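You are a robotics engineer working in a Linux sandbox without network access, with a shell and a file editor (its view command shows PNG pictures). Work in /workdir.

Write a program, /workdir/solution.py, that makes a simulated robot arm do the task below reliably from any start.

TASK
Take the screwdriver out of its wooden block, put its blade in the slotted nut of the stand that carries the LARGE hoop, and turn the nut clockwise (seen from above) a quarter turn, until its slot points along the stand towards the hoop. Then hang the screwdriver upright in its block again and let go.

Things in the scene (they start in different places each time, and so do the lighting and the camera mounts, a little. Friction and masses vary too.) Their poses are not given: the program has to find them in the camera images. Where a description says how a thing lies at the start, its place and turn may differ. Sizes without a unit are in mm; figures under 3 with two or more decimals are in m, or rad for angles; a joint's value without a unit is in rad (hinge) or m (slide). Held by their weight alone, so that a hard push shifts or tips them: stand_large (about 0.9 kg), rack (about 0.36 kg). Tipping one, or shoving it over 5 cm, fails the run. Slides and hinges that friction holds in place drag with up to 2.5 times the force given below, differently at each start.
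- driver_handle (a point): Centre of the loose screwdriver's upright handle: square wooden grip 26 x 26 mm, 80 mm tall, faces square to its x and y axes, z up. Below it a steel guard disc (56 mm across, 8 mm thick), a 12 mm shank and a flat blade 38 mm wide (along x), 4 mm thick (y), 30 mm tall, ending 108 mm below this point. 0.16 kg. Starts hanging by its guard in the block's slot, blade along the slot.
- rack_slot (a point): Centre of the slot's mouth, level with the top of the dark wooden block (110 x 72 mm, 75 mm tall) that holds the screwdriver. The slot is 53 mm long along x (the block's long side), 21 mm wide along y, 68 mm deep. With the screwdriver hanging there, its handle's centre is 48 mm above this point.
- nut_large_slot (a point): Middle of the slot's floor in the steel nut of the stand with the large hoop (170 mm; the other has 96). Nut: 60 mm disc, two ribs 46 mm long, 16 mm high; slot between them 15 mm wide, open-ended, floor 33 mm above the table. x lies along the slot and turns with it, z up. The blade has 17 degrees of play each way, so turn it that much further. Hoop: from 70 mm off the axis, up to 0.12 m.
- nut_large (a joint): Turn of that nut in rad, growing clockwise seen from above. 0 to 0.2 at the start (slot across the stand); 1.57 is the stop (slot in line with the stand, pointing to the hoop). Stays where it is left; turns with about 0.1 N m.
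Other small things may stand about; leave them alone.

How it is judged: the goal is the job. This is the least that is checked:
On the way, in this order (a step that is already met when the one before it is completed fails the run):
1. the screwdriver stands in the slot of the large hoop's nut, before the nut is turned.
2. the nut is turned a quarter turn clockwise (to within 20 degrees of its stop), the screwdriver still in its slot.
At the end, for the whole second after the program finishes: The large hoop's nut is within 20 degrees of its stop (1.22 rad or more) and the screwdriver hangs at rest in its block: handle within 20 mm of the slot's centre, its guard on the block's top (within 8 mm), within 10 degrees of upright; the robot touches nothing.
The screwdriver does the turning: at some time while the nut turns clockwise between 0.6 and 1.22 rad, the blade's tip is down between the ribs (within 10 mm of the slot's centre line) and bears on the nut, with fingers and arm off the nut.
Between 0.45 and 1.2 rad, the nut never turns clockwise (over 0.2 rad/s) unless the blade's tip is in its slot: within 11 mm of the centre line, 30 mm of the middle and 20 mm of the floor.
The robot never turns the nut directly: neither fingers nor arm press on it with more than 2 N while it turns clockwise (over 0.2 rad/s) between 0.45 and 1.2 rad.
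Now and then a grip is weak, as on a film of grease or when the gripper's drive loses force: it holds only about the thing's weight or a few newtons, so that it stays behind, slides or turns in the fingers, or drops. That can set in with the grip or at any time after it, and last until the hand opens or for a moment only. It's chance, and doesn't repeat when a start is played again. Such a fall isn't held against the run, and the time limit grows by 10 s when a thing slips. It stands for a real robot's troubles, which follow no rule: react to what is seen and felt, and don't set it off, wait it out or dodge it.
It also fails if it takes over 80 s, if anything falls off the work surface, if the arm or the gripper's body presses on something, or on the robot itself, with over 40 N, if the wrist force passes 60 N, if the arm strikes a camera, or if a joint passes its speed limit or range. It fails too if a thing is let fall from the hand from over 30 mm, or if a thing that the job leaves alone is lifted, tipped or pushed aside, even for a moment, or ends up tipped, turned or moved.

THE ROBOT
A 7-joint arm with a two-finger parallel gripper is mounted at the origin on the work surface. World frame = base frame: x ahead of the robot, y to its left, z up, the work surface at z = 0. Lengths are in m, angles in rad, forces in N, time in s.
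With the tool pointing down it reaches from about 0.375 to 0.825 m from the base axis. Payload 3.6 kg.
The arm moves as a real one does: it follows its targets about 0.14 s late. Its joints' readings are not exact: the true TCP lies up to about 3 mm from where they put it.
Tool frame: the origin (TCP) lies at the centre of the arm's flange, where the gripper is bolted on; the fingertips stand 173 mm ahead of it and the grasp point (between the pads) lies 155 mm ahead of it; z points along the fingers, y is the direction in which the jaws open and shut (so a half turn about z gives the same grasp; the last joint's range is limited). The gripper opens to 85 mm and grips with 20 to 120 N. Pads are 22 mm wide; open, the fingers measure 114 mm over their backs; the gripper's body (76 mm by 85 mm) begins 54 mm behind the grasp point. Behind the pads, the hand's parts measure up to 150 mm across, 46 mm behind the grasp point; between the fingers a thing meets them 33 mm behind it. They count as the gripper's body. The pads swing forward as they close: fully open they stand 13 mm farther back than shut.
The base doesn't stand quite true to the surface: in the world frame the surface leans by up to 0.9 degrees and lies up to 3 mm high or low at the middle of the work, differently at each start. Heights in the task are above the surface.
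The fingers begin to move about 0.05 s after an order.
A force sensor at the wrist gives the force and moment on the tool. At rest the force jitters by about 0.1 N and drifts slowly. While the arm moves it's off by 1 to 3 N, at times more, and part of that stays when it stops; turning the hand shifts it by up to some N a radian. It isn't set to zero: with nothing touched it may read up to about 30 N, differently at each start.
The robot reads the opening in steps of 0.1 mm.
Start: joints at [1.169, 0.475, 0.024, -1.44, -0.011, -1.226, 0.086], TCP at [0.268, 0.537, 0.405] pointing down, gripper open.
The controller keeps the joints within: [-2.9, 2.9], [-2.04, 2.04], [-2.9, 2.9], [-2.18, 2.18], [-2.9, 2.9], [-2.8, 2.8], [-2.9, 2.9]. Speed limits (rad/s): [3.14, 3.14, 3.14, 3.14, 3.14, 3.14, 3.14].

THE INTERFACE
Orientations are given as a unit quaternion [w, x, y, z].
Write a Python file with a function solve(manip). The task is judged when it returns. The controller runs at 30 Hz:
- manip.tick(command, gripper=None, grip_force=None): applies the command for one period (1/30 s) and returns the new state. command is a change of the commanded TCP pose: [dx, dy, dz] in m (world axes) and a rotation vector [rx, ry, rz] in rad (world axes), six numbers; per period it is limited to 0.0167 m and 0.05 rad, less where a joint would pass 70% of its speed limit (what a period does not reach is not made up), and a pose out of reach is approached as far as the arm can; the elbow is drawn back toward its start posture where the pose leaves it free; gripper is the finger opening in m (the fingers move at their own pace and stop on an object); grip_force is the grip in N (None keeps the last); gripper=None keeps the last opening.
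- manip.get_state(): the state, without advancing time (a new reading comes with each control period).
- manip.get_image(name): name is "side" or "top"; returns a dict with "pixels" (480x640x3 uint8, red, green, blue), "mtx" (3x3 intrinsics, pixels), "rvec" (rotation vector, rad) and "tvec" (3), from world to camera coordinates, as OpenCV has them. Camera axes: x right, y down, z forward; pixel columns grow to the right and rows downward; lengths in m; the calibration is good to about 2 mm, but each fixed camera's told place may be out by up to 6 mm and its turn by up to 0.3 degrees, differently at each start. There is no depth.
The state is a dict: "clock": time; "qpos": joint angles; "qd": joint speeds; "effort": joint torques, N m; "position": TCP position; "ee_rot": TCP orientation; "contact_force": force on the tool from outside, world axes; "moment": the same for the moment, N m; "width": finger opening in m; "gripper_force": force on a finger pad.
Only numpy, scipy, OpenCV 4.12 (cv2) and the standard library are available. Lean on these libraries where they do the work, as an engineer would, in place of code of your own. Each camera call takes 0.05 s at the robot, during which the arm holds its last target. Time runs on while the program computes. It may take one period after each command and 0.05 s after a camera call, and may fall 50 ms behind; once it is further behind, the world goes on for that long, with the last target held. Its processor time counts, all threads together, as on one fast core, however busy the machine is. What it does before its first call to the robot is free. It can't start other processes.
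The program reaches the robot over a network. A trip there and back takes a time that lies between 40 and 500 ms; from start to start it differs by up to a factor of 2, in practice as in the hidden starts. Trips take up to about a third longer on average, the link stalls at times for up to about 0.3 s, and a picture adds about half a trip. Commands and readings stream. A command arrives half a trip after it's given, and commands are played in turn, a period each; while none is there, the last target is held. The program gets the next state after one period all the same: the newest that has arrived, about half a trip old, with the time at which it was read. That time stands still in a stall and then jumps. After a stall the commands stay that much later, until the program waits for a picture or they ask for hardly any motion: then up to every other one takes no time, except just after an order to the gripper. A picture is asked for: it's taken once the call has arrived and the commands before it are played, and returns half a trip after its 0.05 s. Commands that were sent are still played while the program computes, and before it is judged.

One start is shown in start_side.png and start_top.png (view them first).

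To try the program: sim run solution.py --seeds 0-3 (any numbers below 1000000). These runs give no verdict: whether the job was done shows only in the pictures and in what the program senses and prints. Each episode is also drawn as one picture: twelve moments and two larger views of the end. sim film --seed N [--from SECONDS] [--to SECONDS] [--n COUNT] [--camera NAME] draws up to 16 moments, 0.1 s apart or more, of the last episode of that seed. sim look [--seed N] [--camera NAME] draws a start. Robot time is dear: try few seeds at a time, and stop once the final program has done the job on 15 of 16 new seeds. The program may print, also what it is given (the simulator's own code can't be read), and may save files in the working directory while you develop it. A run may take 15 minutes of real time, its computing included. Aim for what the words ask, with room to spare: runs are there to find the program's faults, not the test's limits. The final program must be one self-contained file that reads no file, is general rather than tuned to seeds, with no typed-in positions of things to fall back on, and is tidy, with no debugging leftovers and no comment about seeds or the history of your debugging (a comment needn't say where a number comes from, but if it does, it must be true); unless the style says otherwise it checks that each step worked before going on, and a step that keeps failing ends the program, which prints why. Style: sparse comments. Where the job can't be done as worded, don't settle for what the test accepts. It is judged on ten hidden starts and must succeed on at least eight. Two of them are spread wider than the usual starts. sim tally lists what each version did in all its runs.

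View /workdir/start_side.png

View /workdir/start_top.png

```bash
cd /workdir; ls -la; sim --help; sim run --help; sim look --help; sim film --help; nproc; python3 -V
```

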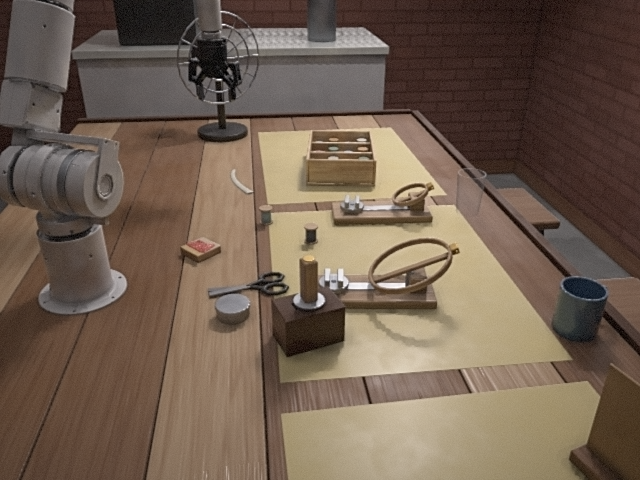

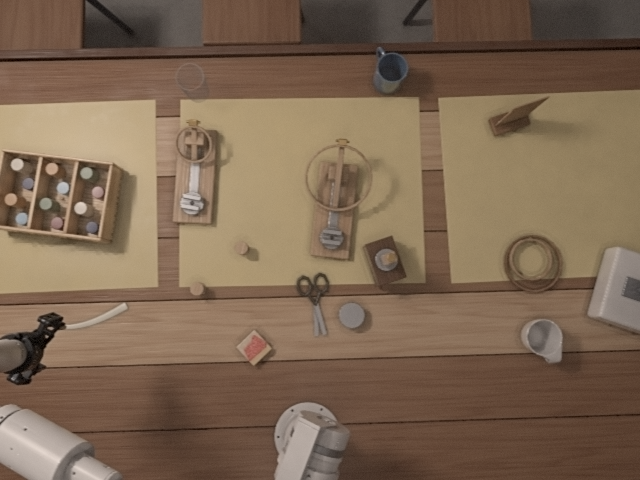

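```text
total 832
drwxr-xr-x  3 agent agent   4096 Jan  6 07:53 .
drwxr-xr-x 23 root  root    4096 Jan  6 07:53 ..
drwxr-xr-x  2 agent agent   4096 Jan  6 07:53 pics
-rw-r--r--  1 agent agent 461591 Jan  1  1970 start_side.png
-rw-r--r--  1 agent agent 373606 Jan  1  1970 start_top.png
usage: sim [-h] {run,look,film,tally} ...

positional arguments:
  {run,look,film,tally}

options:
  -h, --help            show this help message and exit
usage: sim run [-h] [--seeds SEEDS] [--film] program

positional arguments:
  program

options:
  -h, --help     show this help message and exit
  --seeds SEEDS
  --film
usage: sim look [-h] [--seed SEED] [--camera CAMERA]

options:
  -h, --help       show this help message and exit
  --seed SEED
  --camera CAMERA
usage: sim film [-h] [--seed SEED] [--from START] [--to STOP] [--n N]
                [--camera CAMERA]

options:
  -h, --help       show this help message and exit
  --seed SEED
  --from START
  --to STOP
  --n N
  --camera CAMERA
4
Python 3.13.15
```

```bash
cd /workdir; for s in 0 1 2; do sim look --seed $s; done; ls -la pics; sim tally; python3 -c "import cv2,scipy,numpy;print(cv2.__version__,scipy.__version__,numpy.__version__)"; pip list 2>/dev/null
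```

```text
picture: /workdir/pics/look_1.png
picture: /workdir/pics/look_2.png
picture: /workdir/pics/look_3.png
total 1372
drwxr-xr-x 2 agent agent   4096 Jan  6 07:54 .
drwxr-xr-x 3 agent agent   4096 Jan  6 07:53 ..
-rw-r--r-- 1 agent agent 459223 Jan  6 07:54 look_1.png
-rw-r--r-- 1 agent agent 466912 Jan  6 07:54 look_2.png
-rw-r--r-- 1 agent agent 463837 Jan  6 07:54 look_3.png
no runs yet
4.12.0 1.16.1 2.3.5
```

```bash
cd /workdir; mkdir -p data; cat > cap.py <<'E'
import numpy as np, pickle, glob, time
def solve(manip):
    s=manip.get_state()
    out={'state':s}
    for n in ('top','side'):
        out[n]=[manip.get_image(n) for _ in range(2)]
    k=len(glob.glob('/workdir/data/cap_*.pkl'))
    import os
    name='/workdir/data/cap_%d_%d.pkl'%(time.time()*1000,os.getpid())
    pickle.dump(out,open(name,'wb'))
    print(name,s,manip.get_state()['clock'])
    for n in ('top','side'): print({k:v for k,v in out[n][0].items() if k!='pixels'})
E
sim run cap.py --seeds 0-3; ls data pics
```

```text
seed 0: ran (2.53 s)
  peaks (forces smoothed over 0.04 s; joint_speed as a share of its limit): {'wrist_N': 0.01, 'joint_speed': 0.0}
  printed:
    /workdir/data/cap_1799222079567_1063.pkl {'clock': 0.0, 'qpos': array([ 1.16877553,  0.47555015,  0.02642946, -1.44376545, -0.00817428,
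           -1.22400293,  0.08428091]), 'qd': array([-1.15583394e-03, -9.65860242e-04, -9.43731422e-04, -1.73949876e-04,
           -1.13736954e-05,  1.41698257e-03,  3.10851310e-04]), 'effort': array([-3.18996400e-01, -4.85761225e+01, -2.48121021e+00,  1.35781841e+01,
           -1.22286510e+00,  6.76779384e-02,  2.16242460e-02]), 'position': array([0.26604127, 0.53715296, 0.40303557]), 'ee_rot': array([-0.00130595,  0.84958307,  0.52744964, -0.00194374]), 'contact_force': array([  6.08706841,  11.7998448 , -19.77115032]), 'moment': array([ 0.27047517, -0.3517101 , -0.12778938]), 'gripper_force': 0.0, 'width': 0.085455} 1.15
    {'mtx': array([[556.20177965,   0.        , 319.01321397],
           [  0.        , 556.20177965, 237.56289625],
           [  0.        ,   0.        ,   1.        ]]), 'rvec': array([ 2.17514403, -2.15214679,  0.10311328]), 'tvec': array([-0.04117396,  0.51276956,  1.42109196])}
    {'mtx': array([[575.34966712,   0.        , 327.73229227],
           [  0.        , 575.34966712, 228.69962225],
           [  0.        ,   0.        ,   1.        ]]), 'rvec': array([ 2.03063086, -0.16127868,  0.07893863]), 'tvec': array([-0.50497787,  0.12188006,  1.17380417])}
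seed 1: ran (2.29 s)
  peaks (forces smoothed over 0.04 s; joint_speed as a share of its limit): {'wrist_N': 0.36, 'joint_speed': 0.0}
  printed:
    /workdir/data/cap_1799222079500_1064.pkl {'clock': 0.0, 'qpos': array([ 1.1723702 ,  0.47921055,  0.02644053, -1.4437924 , -0.00828927,
           -1.22533284,  0.08663079]), 'qd': array([ 0.0017697 , -0.00124589,  0.00282164,  0.00063793,  0.00168587,
            0.00145246,  0.00042657]), 'effort': array([-6.52789934e-01, -3.65538667e+01, -2.31818737e+00,  1.37274669e+01,
           -1.15910980e+00,  9.63761286e-02,  2.12572597e-02]), 'position': array([0.2642665 , 0.53844106, 0.40084062]), 'ee_rot': array([ 2.05118791e-04,  8.49238583e-01,  5.27994467e-01, -3.95350414e-03]), 'contact_force': array([  1.78495773, -11.17748174,  -5.09632517]), 'moment': array([-0.11817322,  0.04391342, -0.1476217 ]), 'gripper_force': 0.0, 'width': 0.085455} 0.925
    {'mtx': array([[556.20177965,   0.        , 319.01321397],
           [  0.        , 556.20177965, 237.56289625],
           [  0.        ,   0.        ,   1.        ]]), 'rvec': array([ 2.1995154 , -2.16549331,  0.12709962]), 'tvec': array([-0.05248152,  0.51498695,  1.4037845 ])}
    {'mtx': array([[575.34966712,   0.        , 327.73229227],
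           [  0.        , 575.34966712, 228.69962225],
           [  0.        ,   0.        ,   1.        ]]), 'rvec': array([ 2.02944941, -0.12897307,  0.0527249 ]), 'tvec': array([-0.49097647,  0.12577455,  1.18612914])}
seed 2: ran (2.48 s)
  peaks (forces smoothed over 0.04 s; joint_speed as a share of its limit): {'wrist_N': 0.01, 'joint_speed': 0.0}
  printed:
    /workdir/data/cap_1799222079589_1065.pkl {'clock': 0.0, 'qpos': array([ 1.16723876,  0.47555296,  0.02652642, -1.44041795, -0.00815159,
           -1.2240524 ,  0.08437842]), 'qd': array([ 1.04944411e-03,  1.45982071e-04,  7.65277668e-04, -1.88913519e-04,
            7.54282288e-04,  2.49526835e-04,  7.75385587e-05]), 'effort': array([-3.66116748e-02, -4.87261395e+01, -2.36484921e+00,  1.88973676e+01,
           -1.22768274e+00, -2.73283649e-03, -3.71170636e-03]), 'position': array([0.26718168, 0.53762002, 0.4042751 ]), 'ee_rot': array([-2.31257255e-03,  8.50001704e-01,  5.26774478e-01, -6.36570474e-04]), 'contact_force': array([ -0.45421587,  -4.31822908, -16.9479976 ]), 'moment': array([ 0.17520368,  0.2185925 , -0.06118232]), 'gripper_force': 0.0, 'width': 0.085455} 1.1
    {'mtx': array([[556.20177965,   0.        , 319.01321397],
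           [  0.        , 556.20177965, 237.56289625],
           [  0.        ,   0.        ,   1.        ]]), 'rvec': array([ 2.15069188, -2.14957175,  0.07347927]), 'tvec': array([-0.00836197,  0.50507843,  1.40172844])}
    {'mtx': array([[575.34966712,   0.        , 327.73229227],
           [  0.        , 575.34966712, 228.69962225],
           [  0.        ,   0.        ,   1.        ]]), 'rvec': array([ 2.01242925, -0.11262539,  0.10645987]), 'tvec': array([-0.5066992 ,  0.12635319,  1.16515319])}
seed 3: ran (2.18 s)
  peaks (forces smoothed over 0.04 s; joint_speed as a share of its limit): {'wrist_N': 0.27, 'joint_speed': 0.0}
  printed:
    /workdir/data/cap_1799222080026_1067.pkl {'clock': 0.0, 'qpos': array([ 1.16497136,  0.4755546 ,  0.02649368, -1.44380078, -0.00811916,
           -1.22398222,  0.08425107]), 'qd': array([-5.21061094e-04, -5.23625514e-05, -4.59101144e-04, -4.29432070e-04,
            7.46547608e-05, -6.54914630e-04,  3.58779155e-04]), 'effort': array([ 4.93947376e-01, -4.86471898e+01, -2.35716569e+00,  1.35980287e+01,
           -1.20856293e+00, -3.63346677e-02,  2.61588409e-02]), 'position': array([0.26804821, 0.53615034, 0.4030138 ]), 'ee_rot': array([-0.00133687,  0.8505667 ,  0.52586177, -0.00197288]), 'contact_force': array([ 5.54780717, -0.05866992,  0.44707061]), 'moment': array([ 0.00071938, -0.07524227, -0.03899849]), 'gripper_force': 0.0, 'width': 0.085455} 0.8167
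    {'mtx': array([[556.20177965,   0.        , 319.01321397],
           [  0.        , 556.20177965, 237.56289625],
           [  0.        ,   0.        ,   1.        ]]), 'rvec': array([ 2.18800523, -2.15824649,  0.08049275]), 'tvec': array([-0.04690985,  0.4894577 ,  1.4387614 ])}
    {'mtx': array([[575.34966712,   0.        , 327.73229227],
           [  0.        , 575.34966712, 228.69962225],
           [  0.        ,   0.        ,   1.        ]]), 'rvec': array([ 2.03553574, -0.09436469,  0.0970492 ]), 'tvec': array([-0.49708949,  0.09217945,  1.16635669])}
4 run
data:
cap_1799222079500_1064.pkl
cap_1799222079567_1063.pkl
cap_1799222079589_1065.pkl
cap_1799222080026_1067.pkl

pics:
look_1.png
look_2.png
look_3.png
```

```bash
cd /workdir; sim run cap.py --seeds 4-15 | grep -E "^seed|cap_" | cut -c1-60 > caplog.txt; cat caplog.txt | head -4
cd data; mv cap_*_1063.pkl s0.pkl;  mv cap_*_1064.pkl s1.pkl; mv cap_*_1065.pkl s2.pkl; mv cap_*_1067.pkl s3.pkl; cd ..
python3 - <<'E'
import re,os,glob
s=None
for l in open('caplog.txt'):
    m=re.match(r'seed (\d+)',l)
    if m: s=m.group(1)
    m=re.search(r'(/workdir/\S+pkl)',l)
    if m: os.rename(m.group(1),f'data/s{s}.pkl')
import pickle,cv2,numpy as np
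for n in ('top','side'):
  for b in range(2):
    ims=[pickle.load(open(f'data/s{i}.pkl','rb'))[n][0]['pixels'][...,::-1] for i in range(b*8,b*8+8)]
    ims.append(ims[0]*0)
    cv2.imwrite(f'm_{n}{b}.png',np.vstack([np.hstack(ims[i*3:i*3+3]) for i in range(3)]))
E
ls data
```

View /workdir/m_top0.png

View /workdir/m_side0.png

View /workdir/m_top1.png

View /workdir/m_side1.png

```text
seed 4: ran (2.29 s)
    /workdir/data/cap_1799222103183_1837.pkl {'clock': 0.0, 
seed 5: ran (2.23 s)
    /workdir/data/cap_1799222103075_1842.pkl {'clock': 0.0, 
s0.pkl
s1.pkl
s10.pkl
s11.pkl
s12.pkl
s13.pkl
s14.pkl
s15.pkl
s2.pkl
s3.pkl
s4.pkl
s5.pkl
s6.pkl
s7.pkl
s8.pkl
s9.pkl
```

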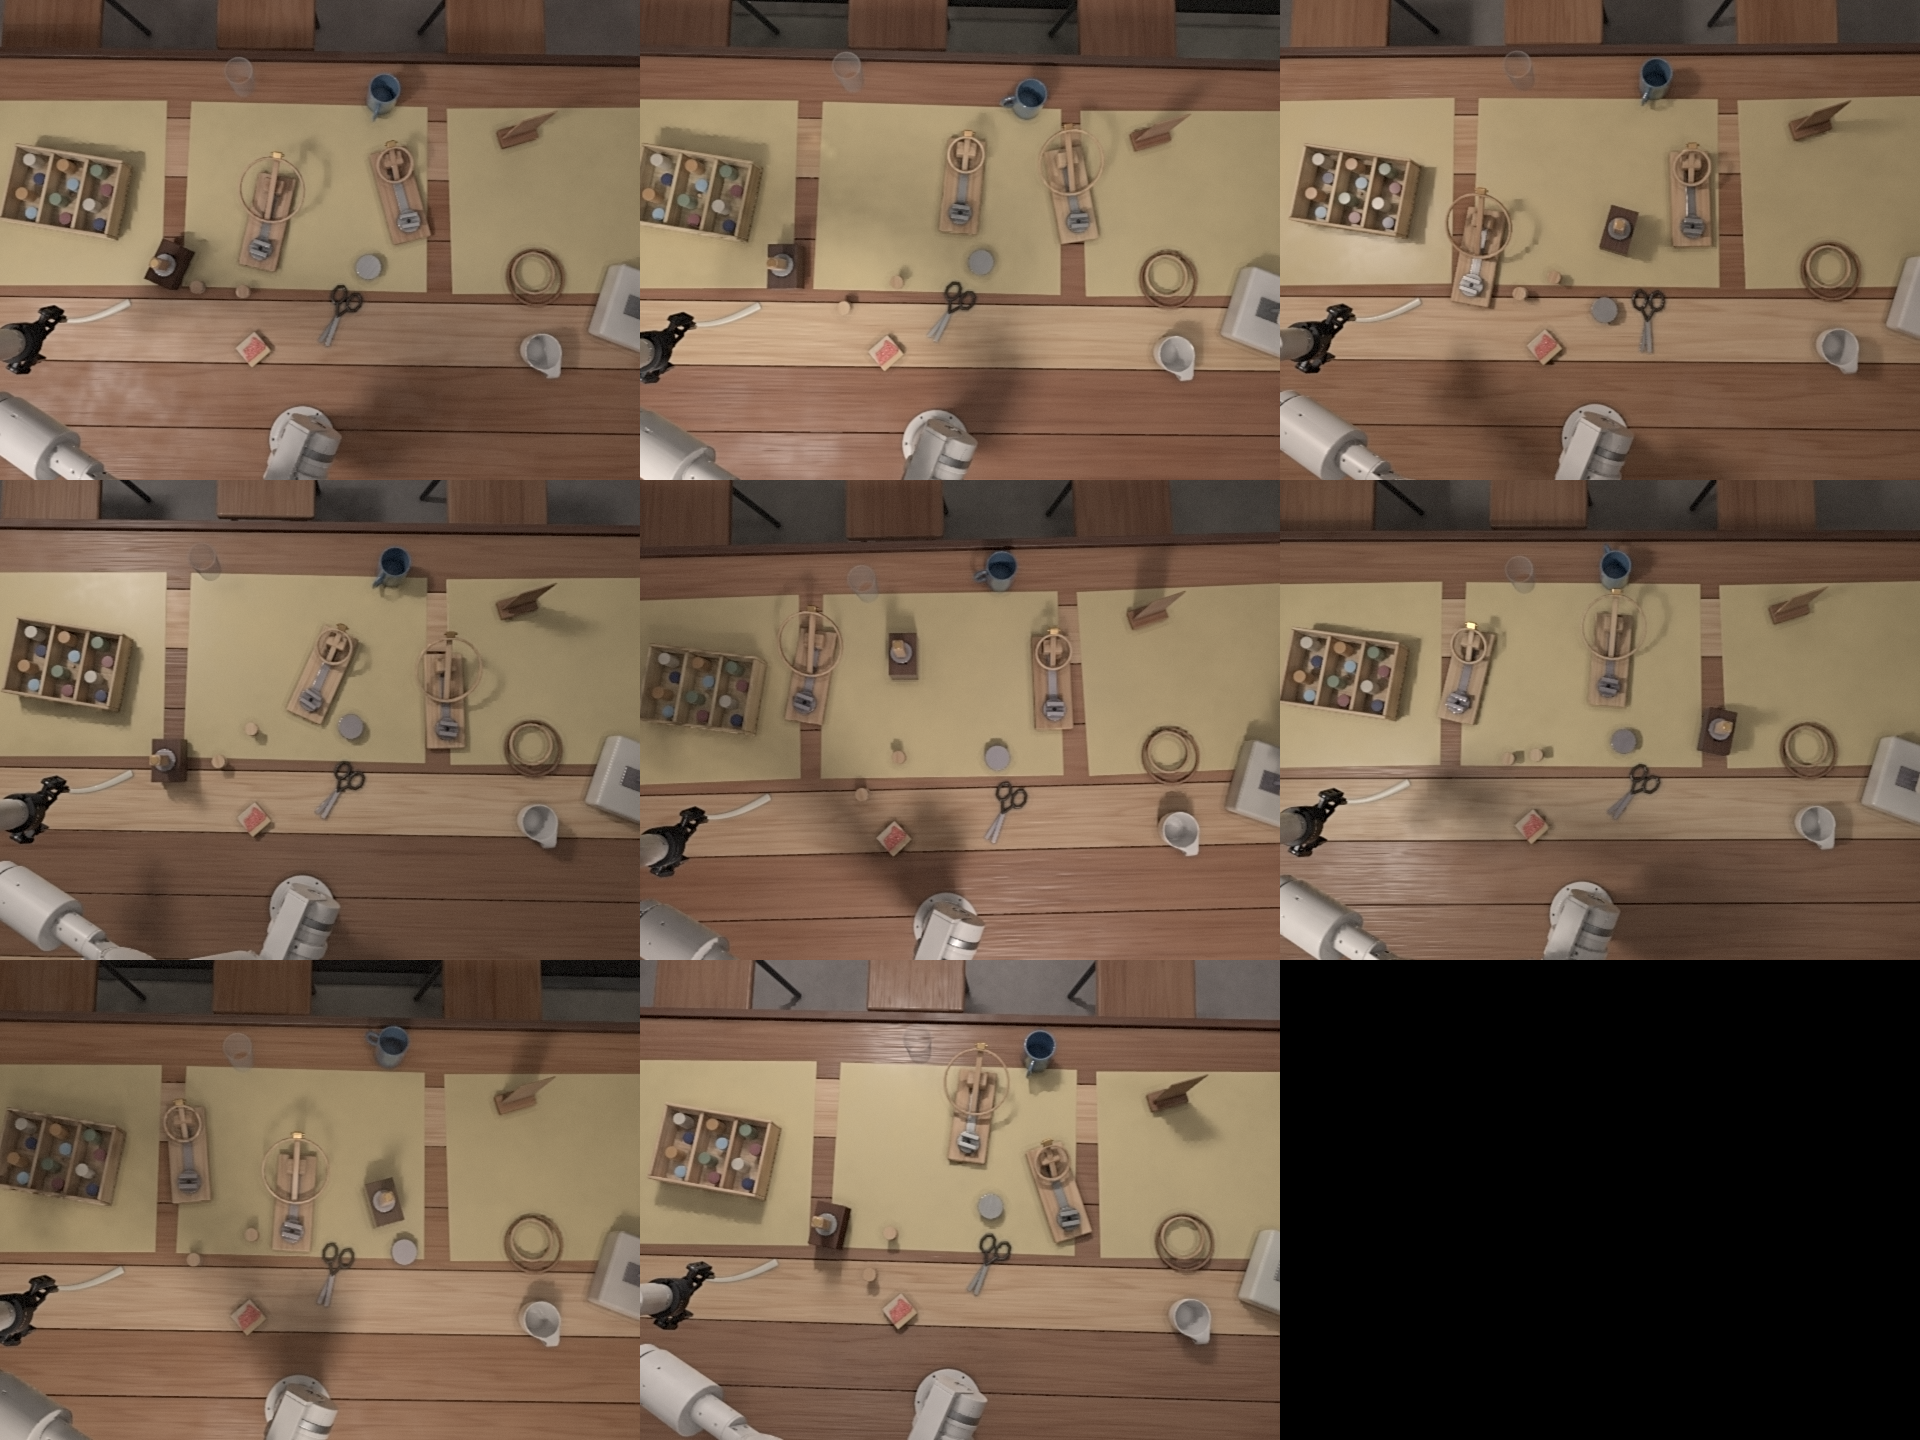

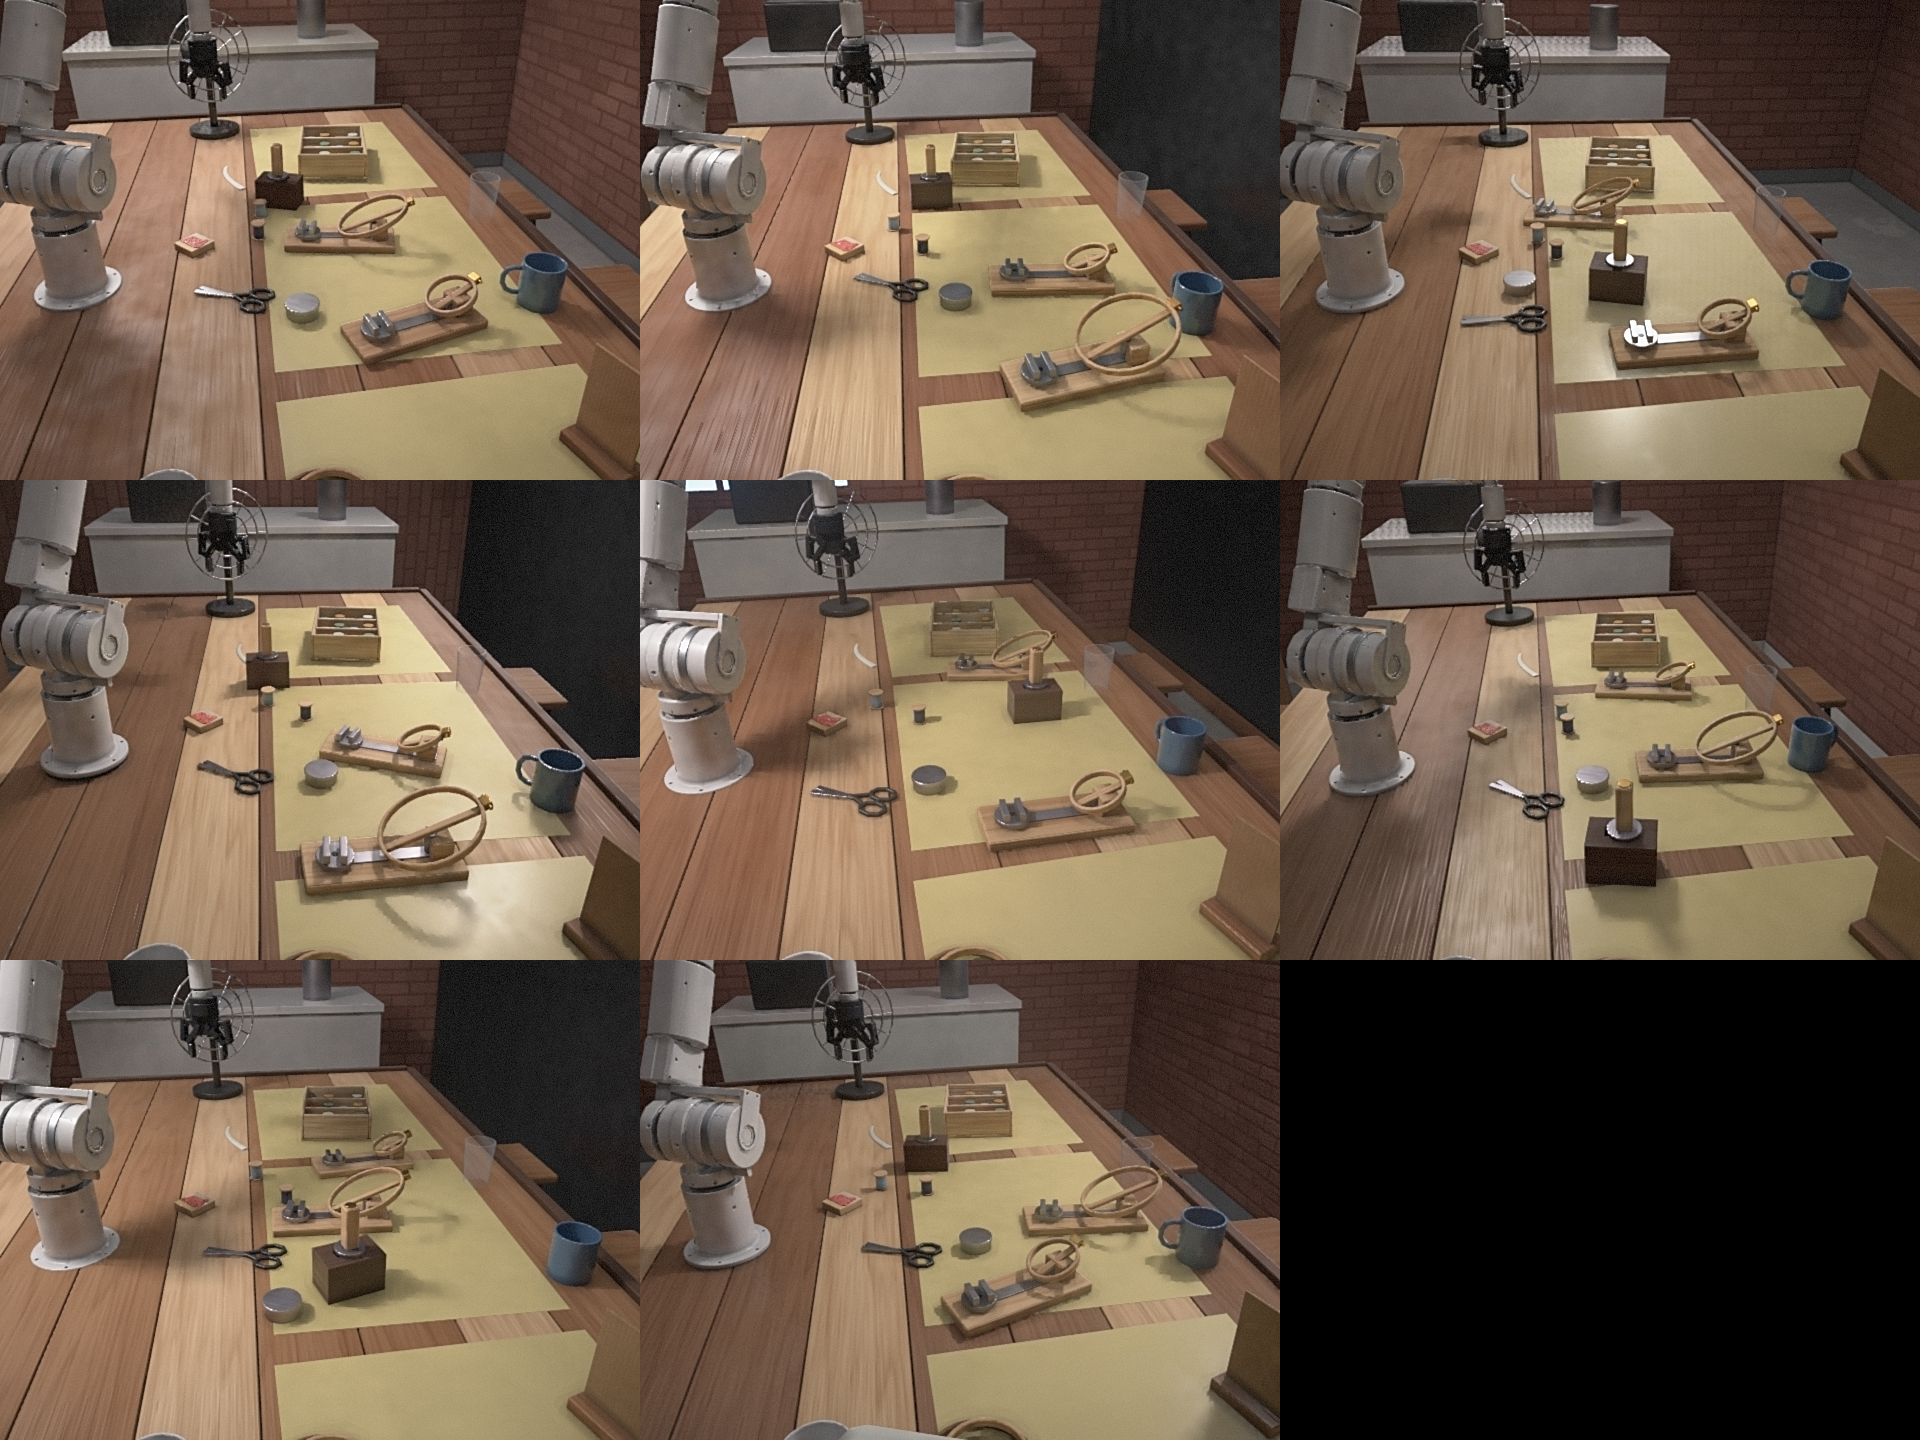

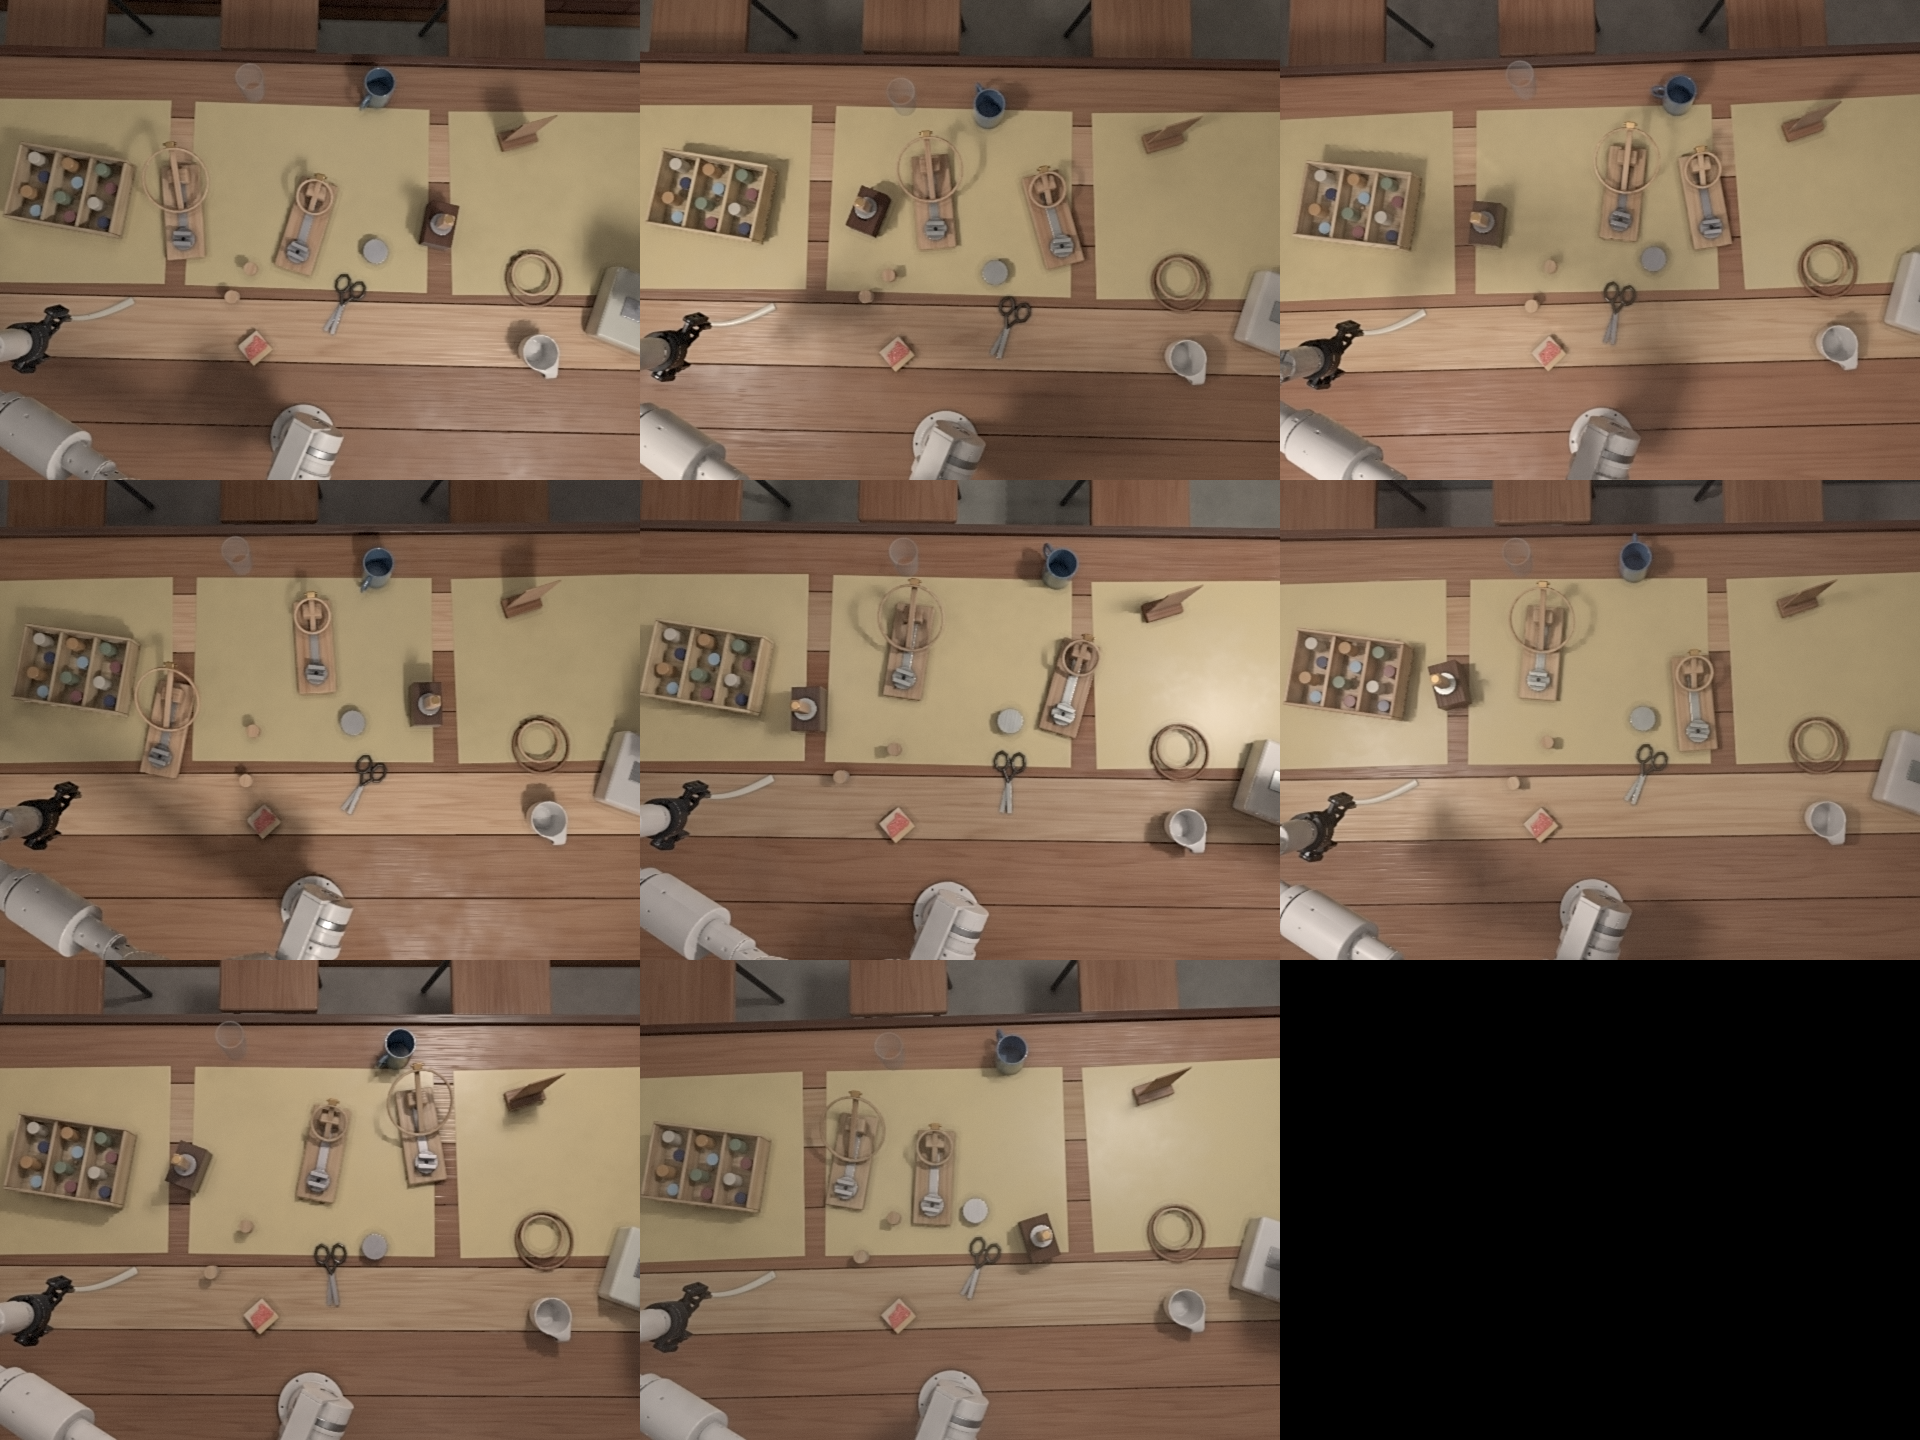

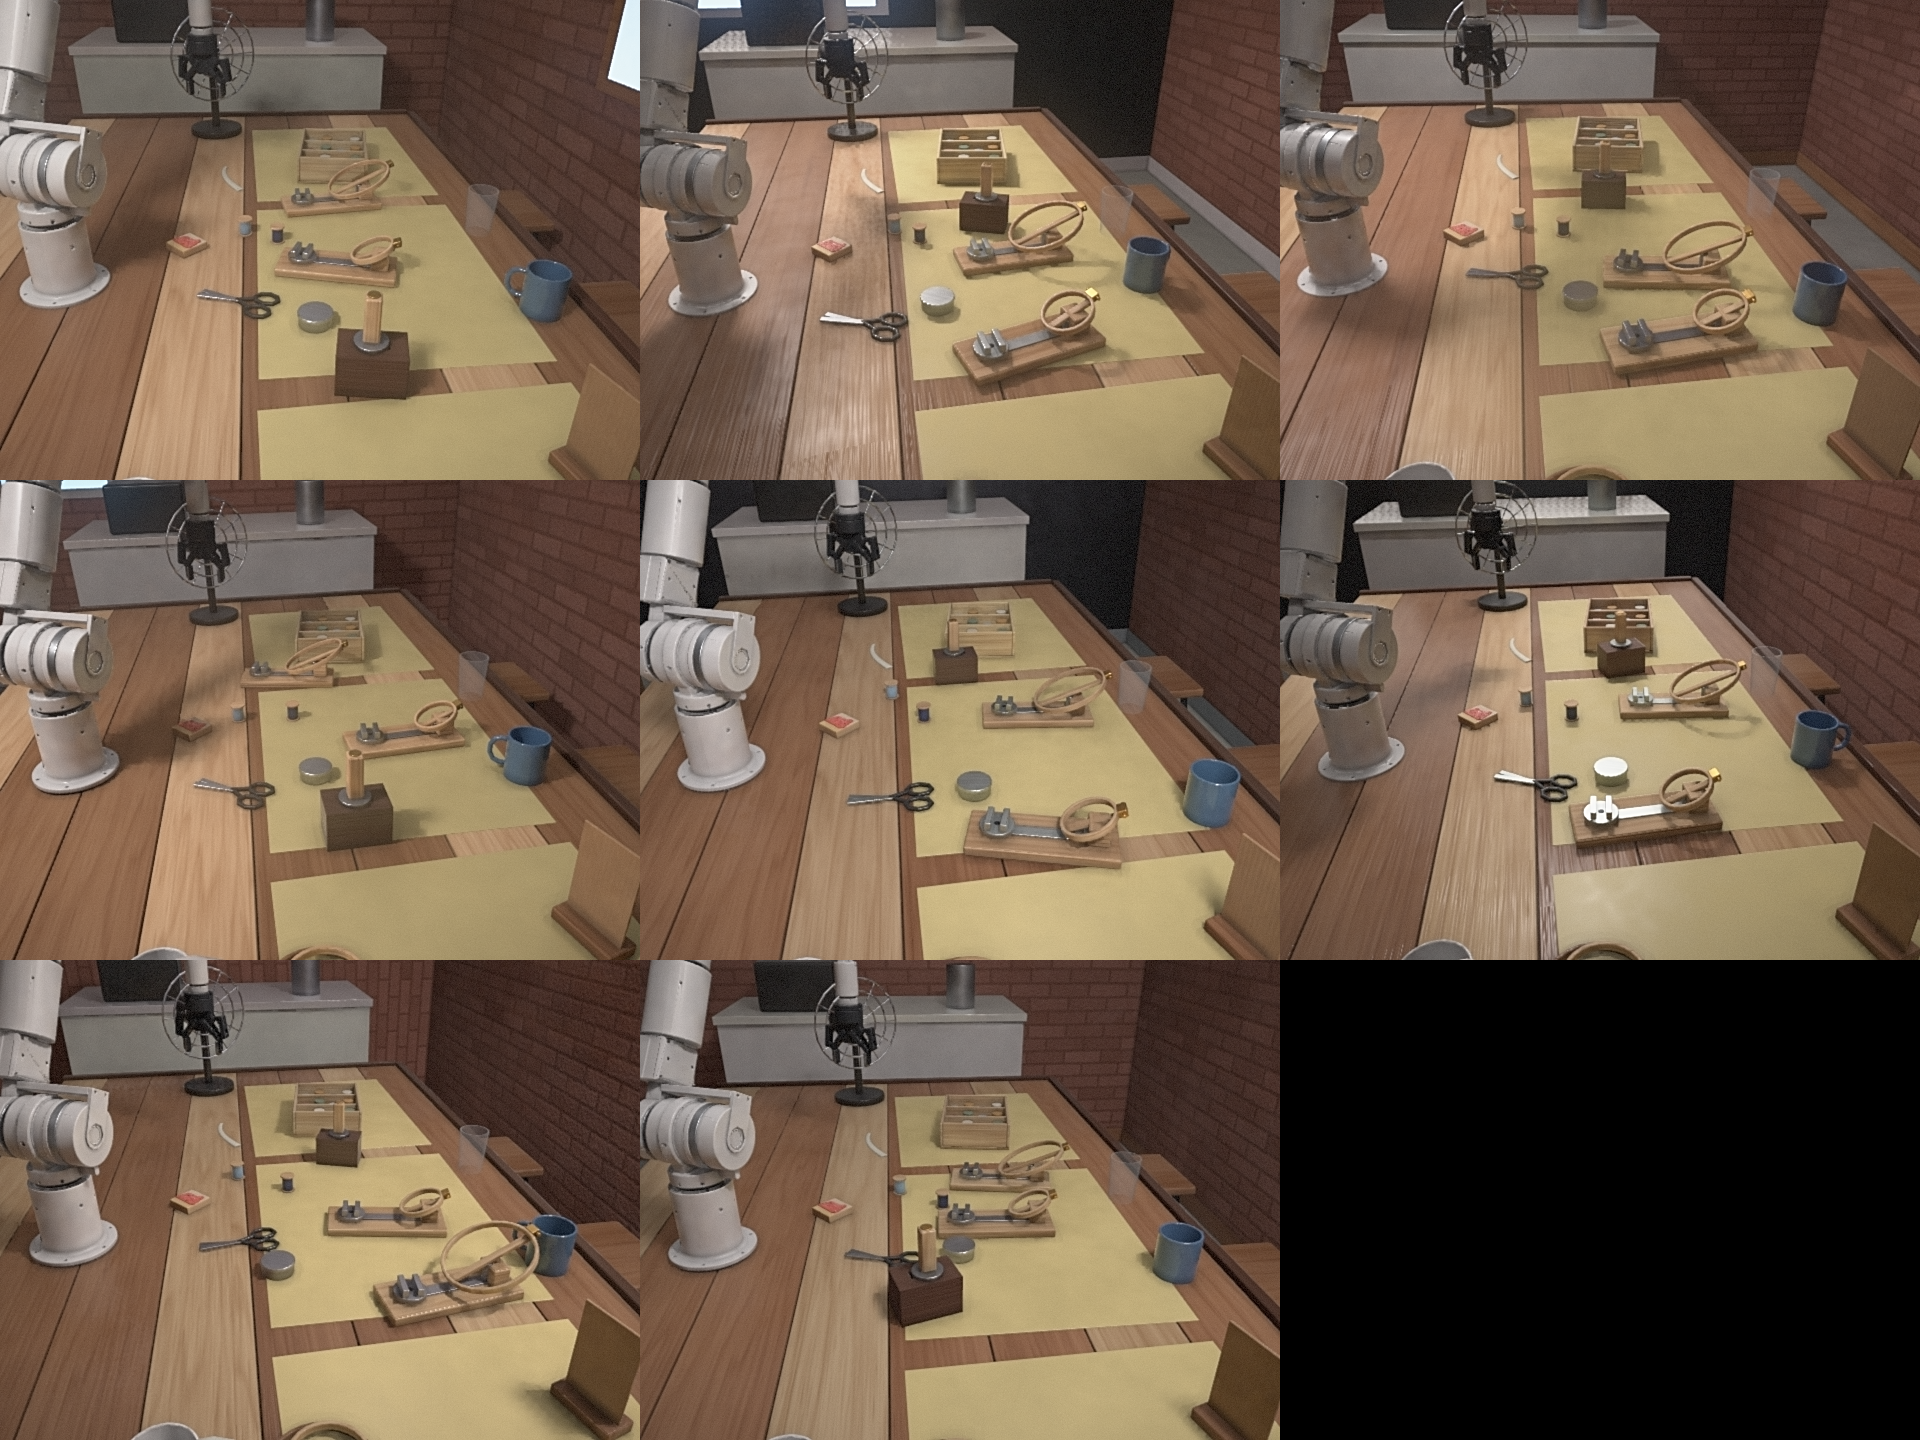

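```bash
cd /workdir; cat > util.py <<'E'
import pickle,cv2,numpy as np
def load(i): return pickle.load(open(f'/workdir/data/s{i}.pkl','rb'))
def img(d,n): return np.mean([f['pixels'][...,::-1] for f in d[n]],0).astype(np.uint8)
def crop(im,cx,cy,w,h,s):
    M=np.array([[s,0,-(cx-w/2)*s],[0,s,-(cy-h/2)*s]],float)
    return cv2.warpAffine(im,M,(int(w*s),int(h*s)),flags=cv2.INTER_CUBIC)
E
python3 - <<'E'
from util import *
r=[]
d=load(3);r.append(np.hstack([crop(img(d,'side'),395,360,220,130,5),crop(img(d,'top'),447,212,130,130,5)]))
d=load(5);r.append(np.hstack([crop(img(d,'side'),400,320,220,190,5)[150:-150],crop(img(d,'top'),385,200,130,130,5)]))
cv2.imwrite('z.png',np.vstack(r))
r=[]
for i,t,s in [(5,(438,250),(342,350)),(8,(440,225),(372,345)),(0,(168,262),(278,180)),(15,(400,278),(286,315))]:
    d=load(i);r.append(np.vstack([crop(img(d,'top'),*t,70,70,6.4),crop(img(d,'side'),*s,112,130,4)]))
cv2.imwrite('z2.png',np.hstack(r))
E
```

View /workdir/z.png

View /workdir/z2.png

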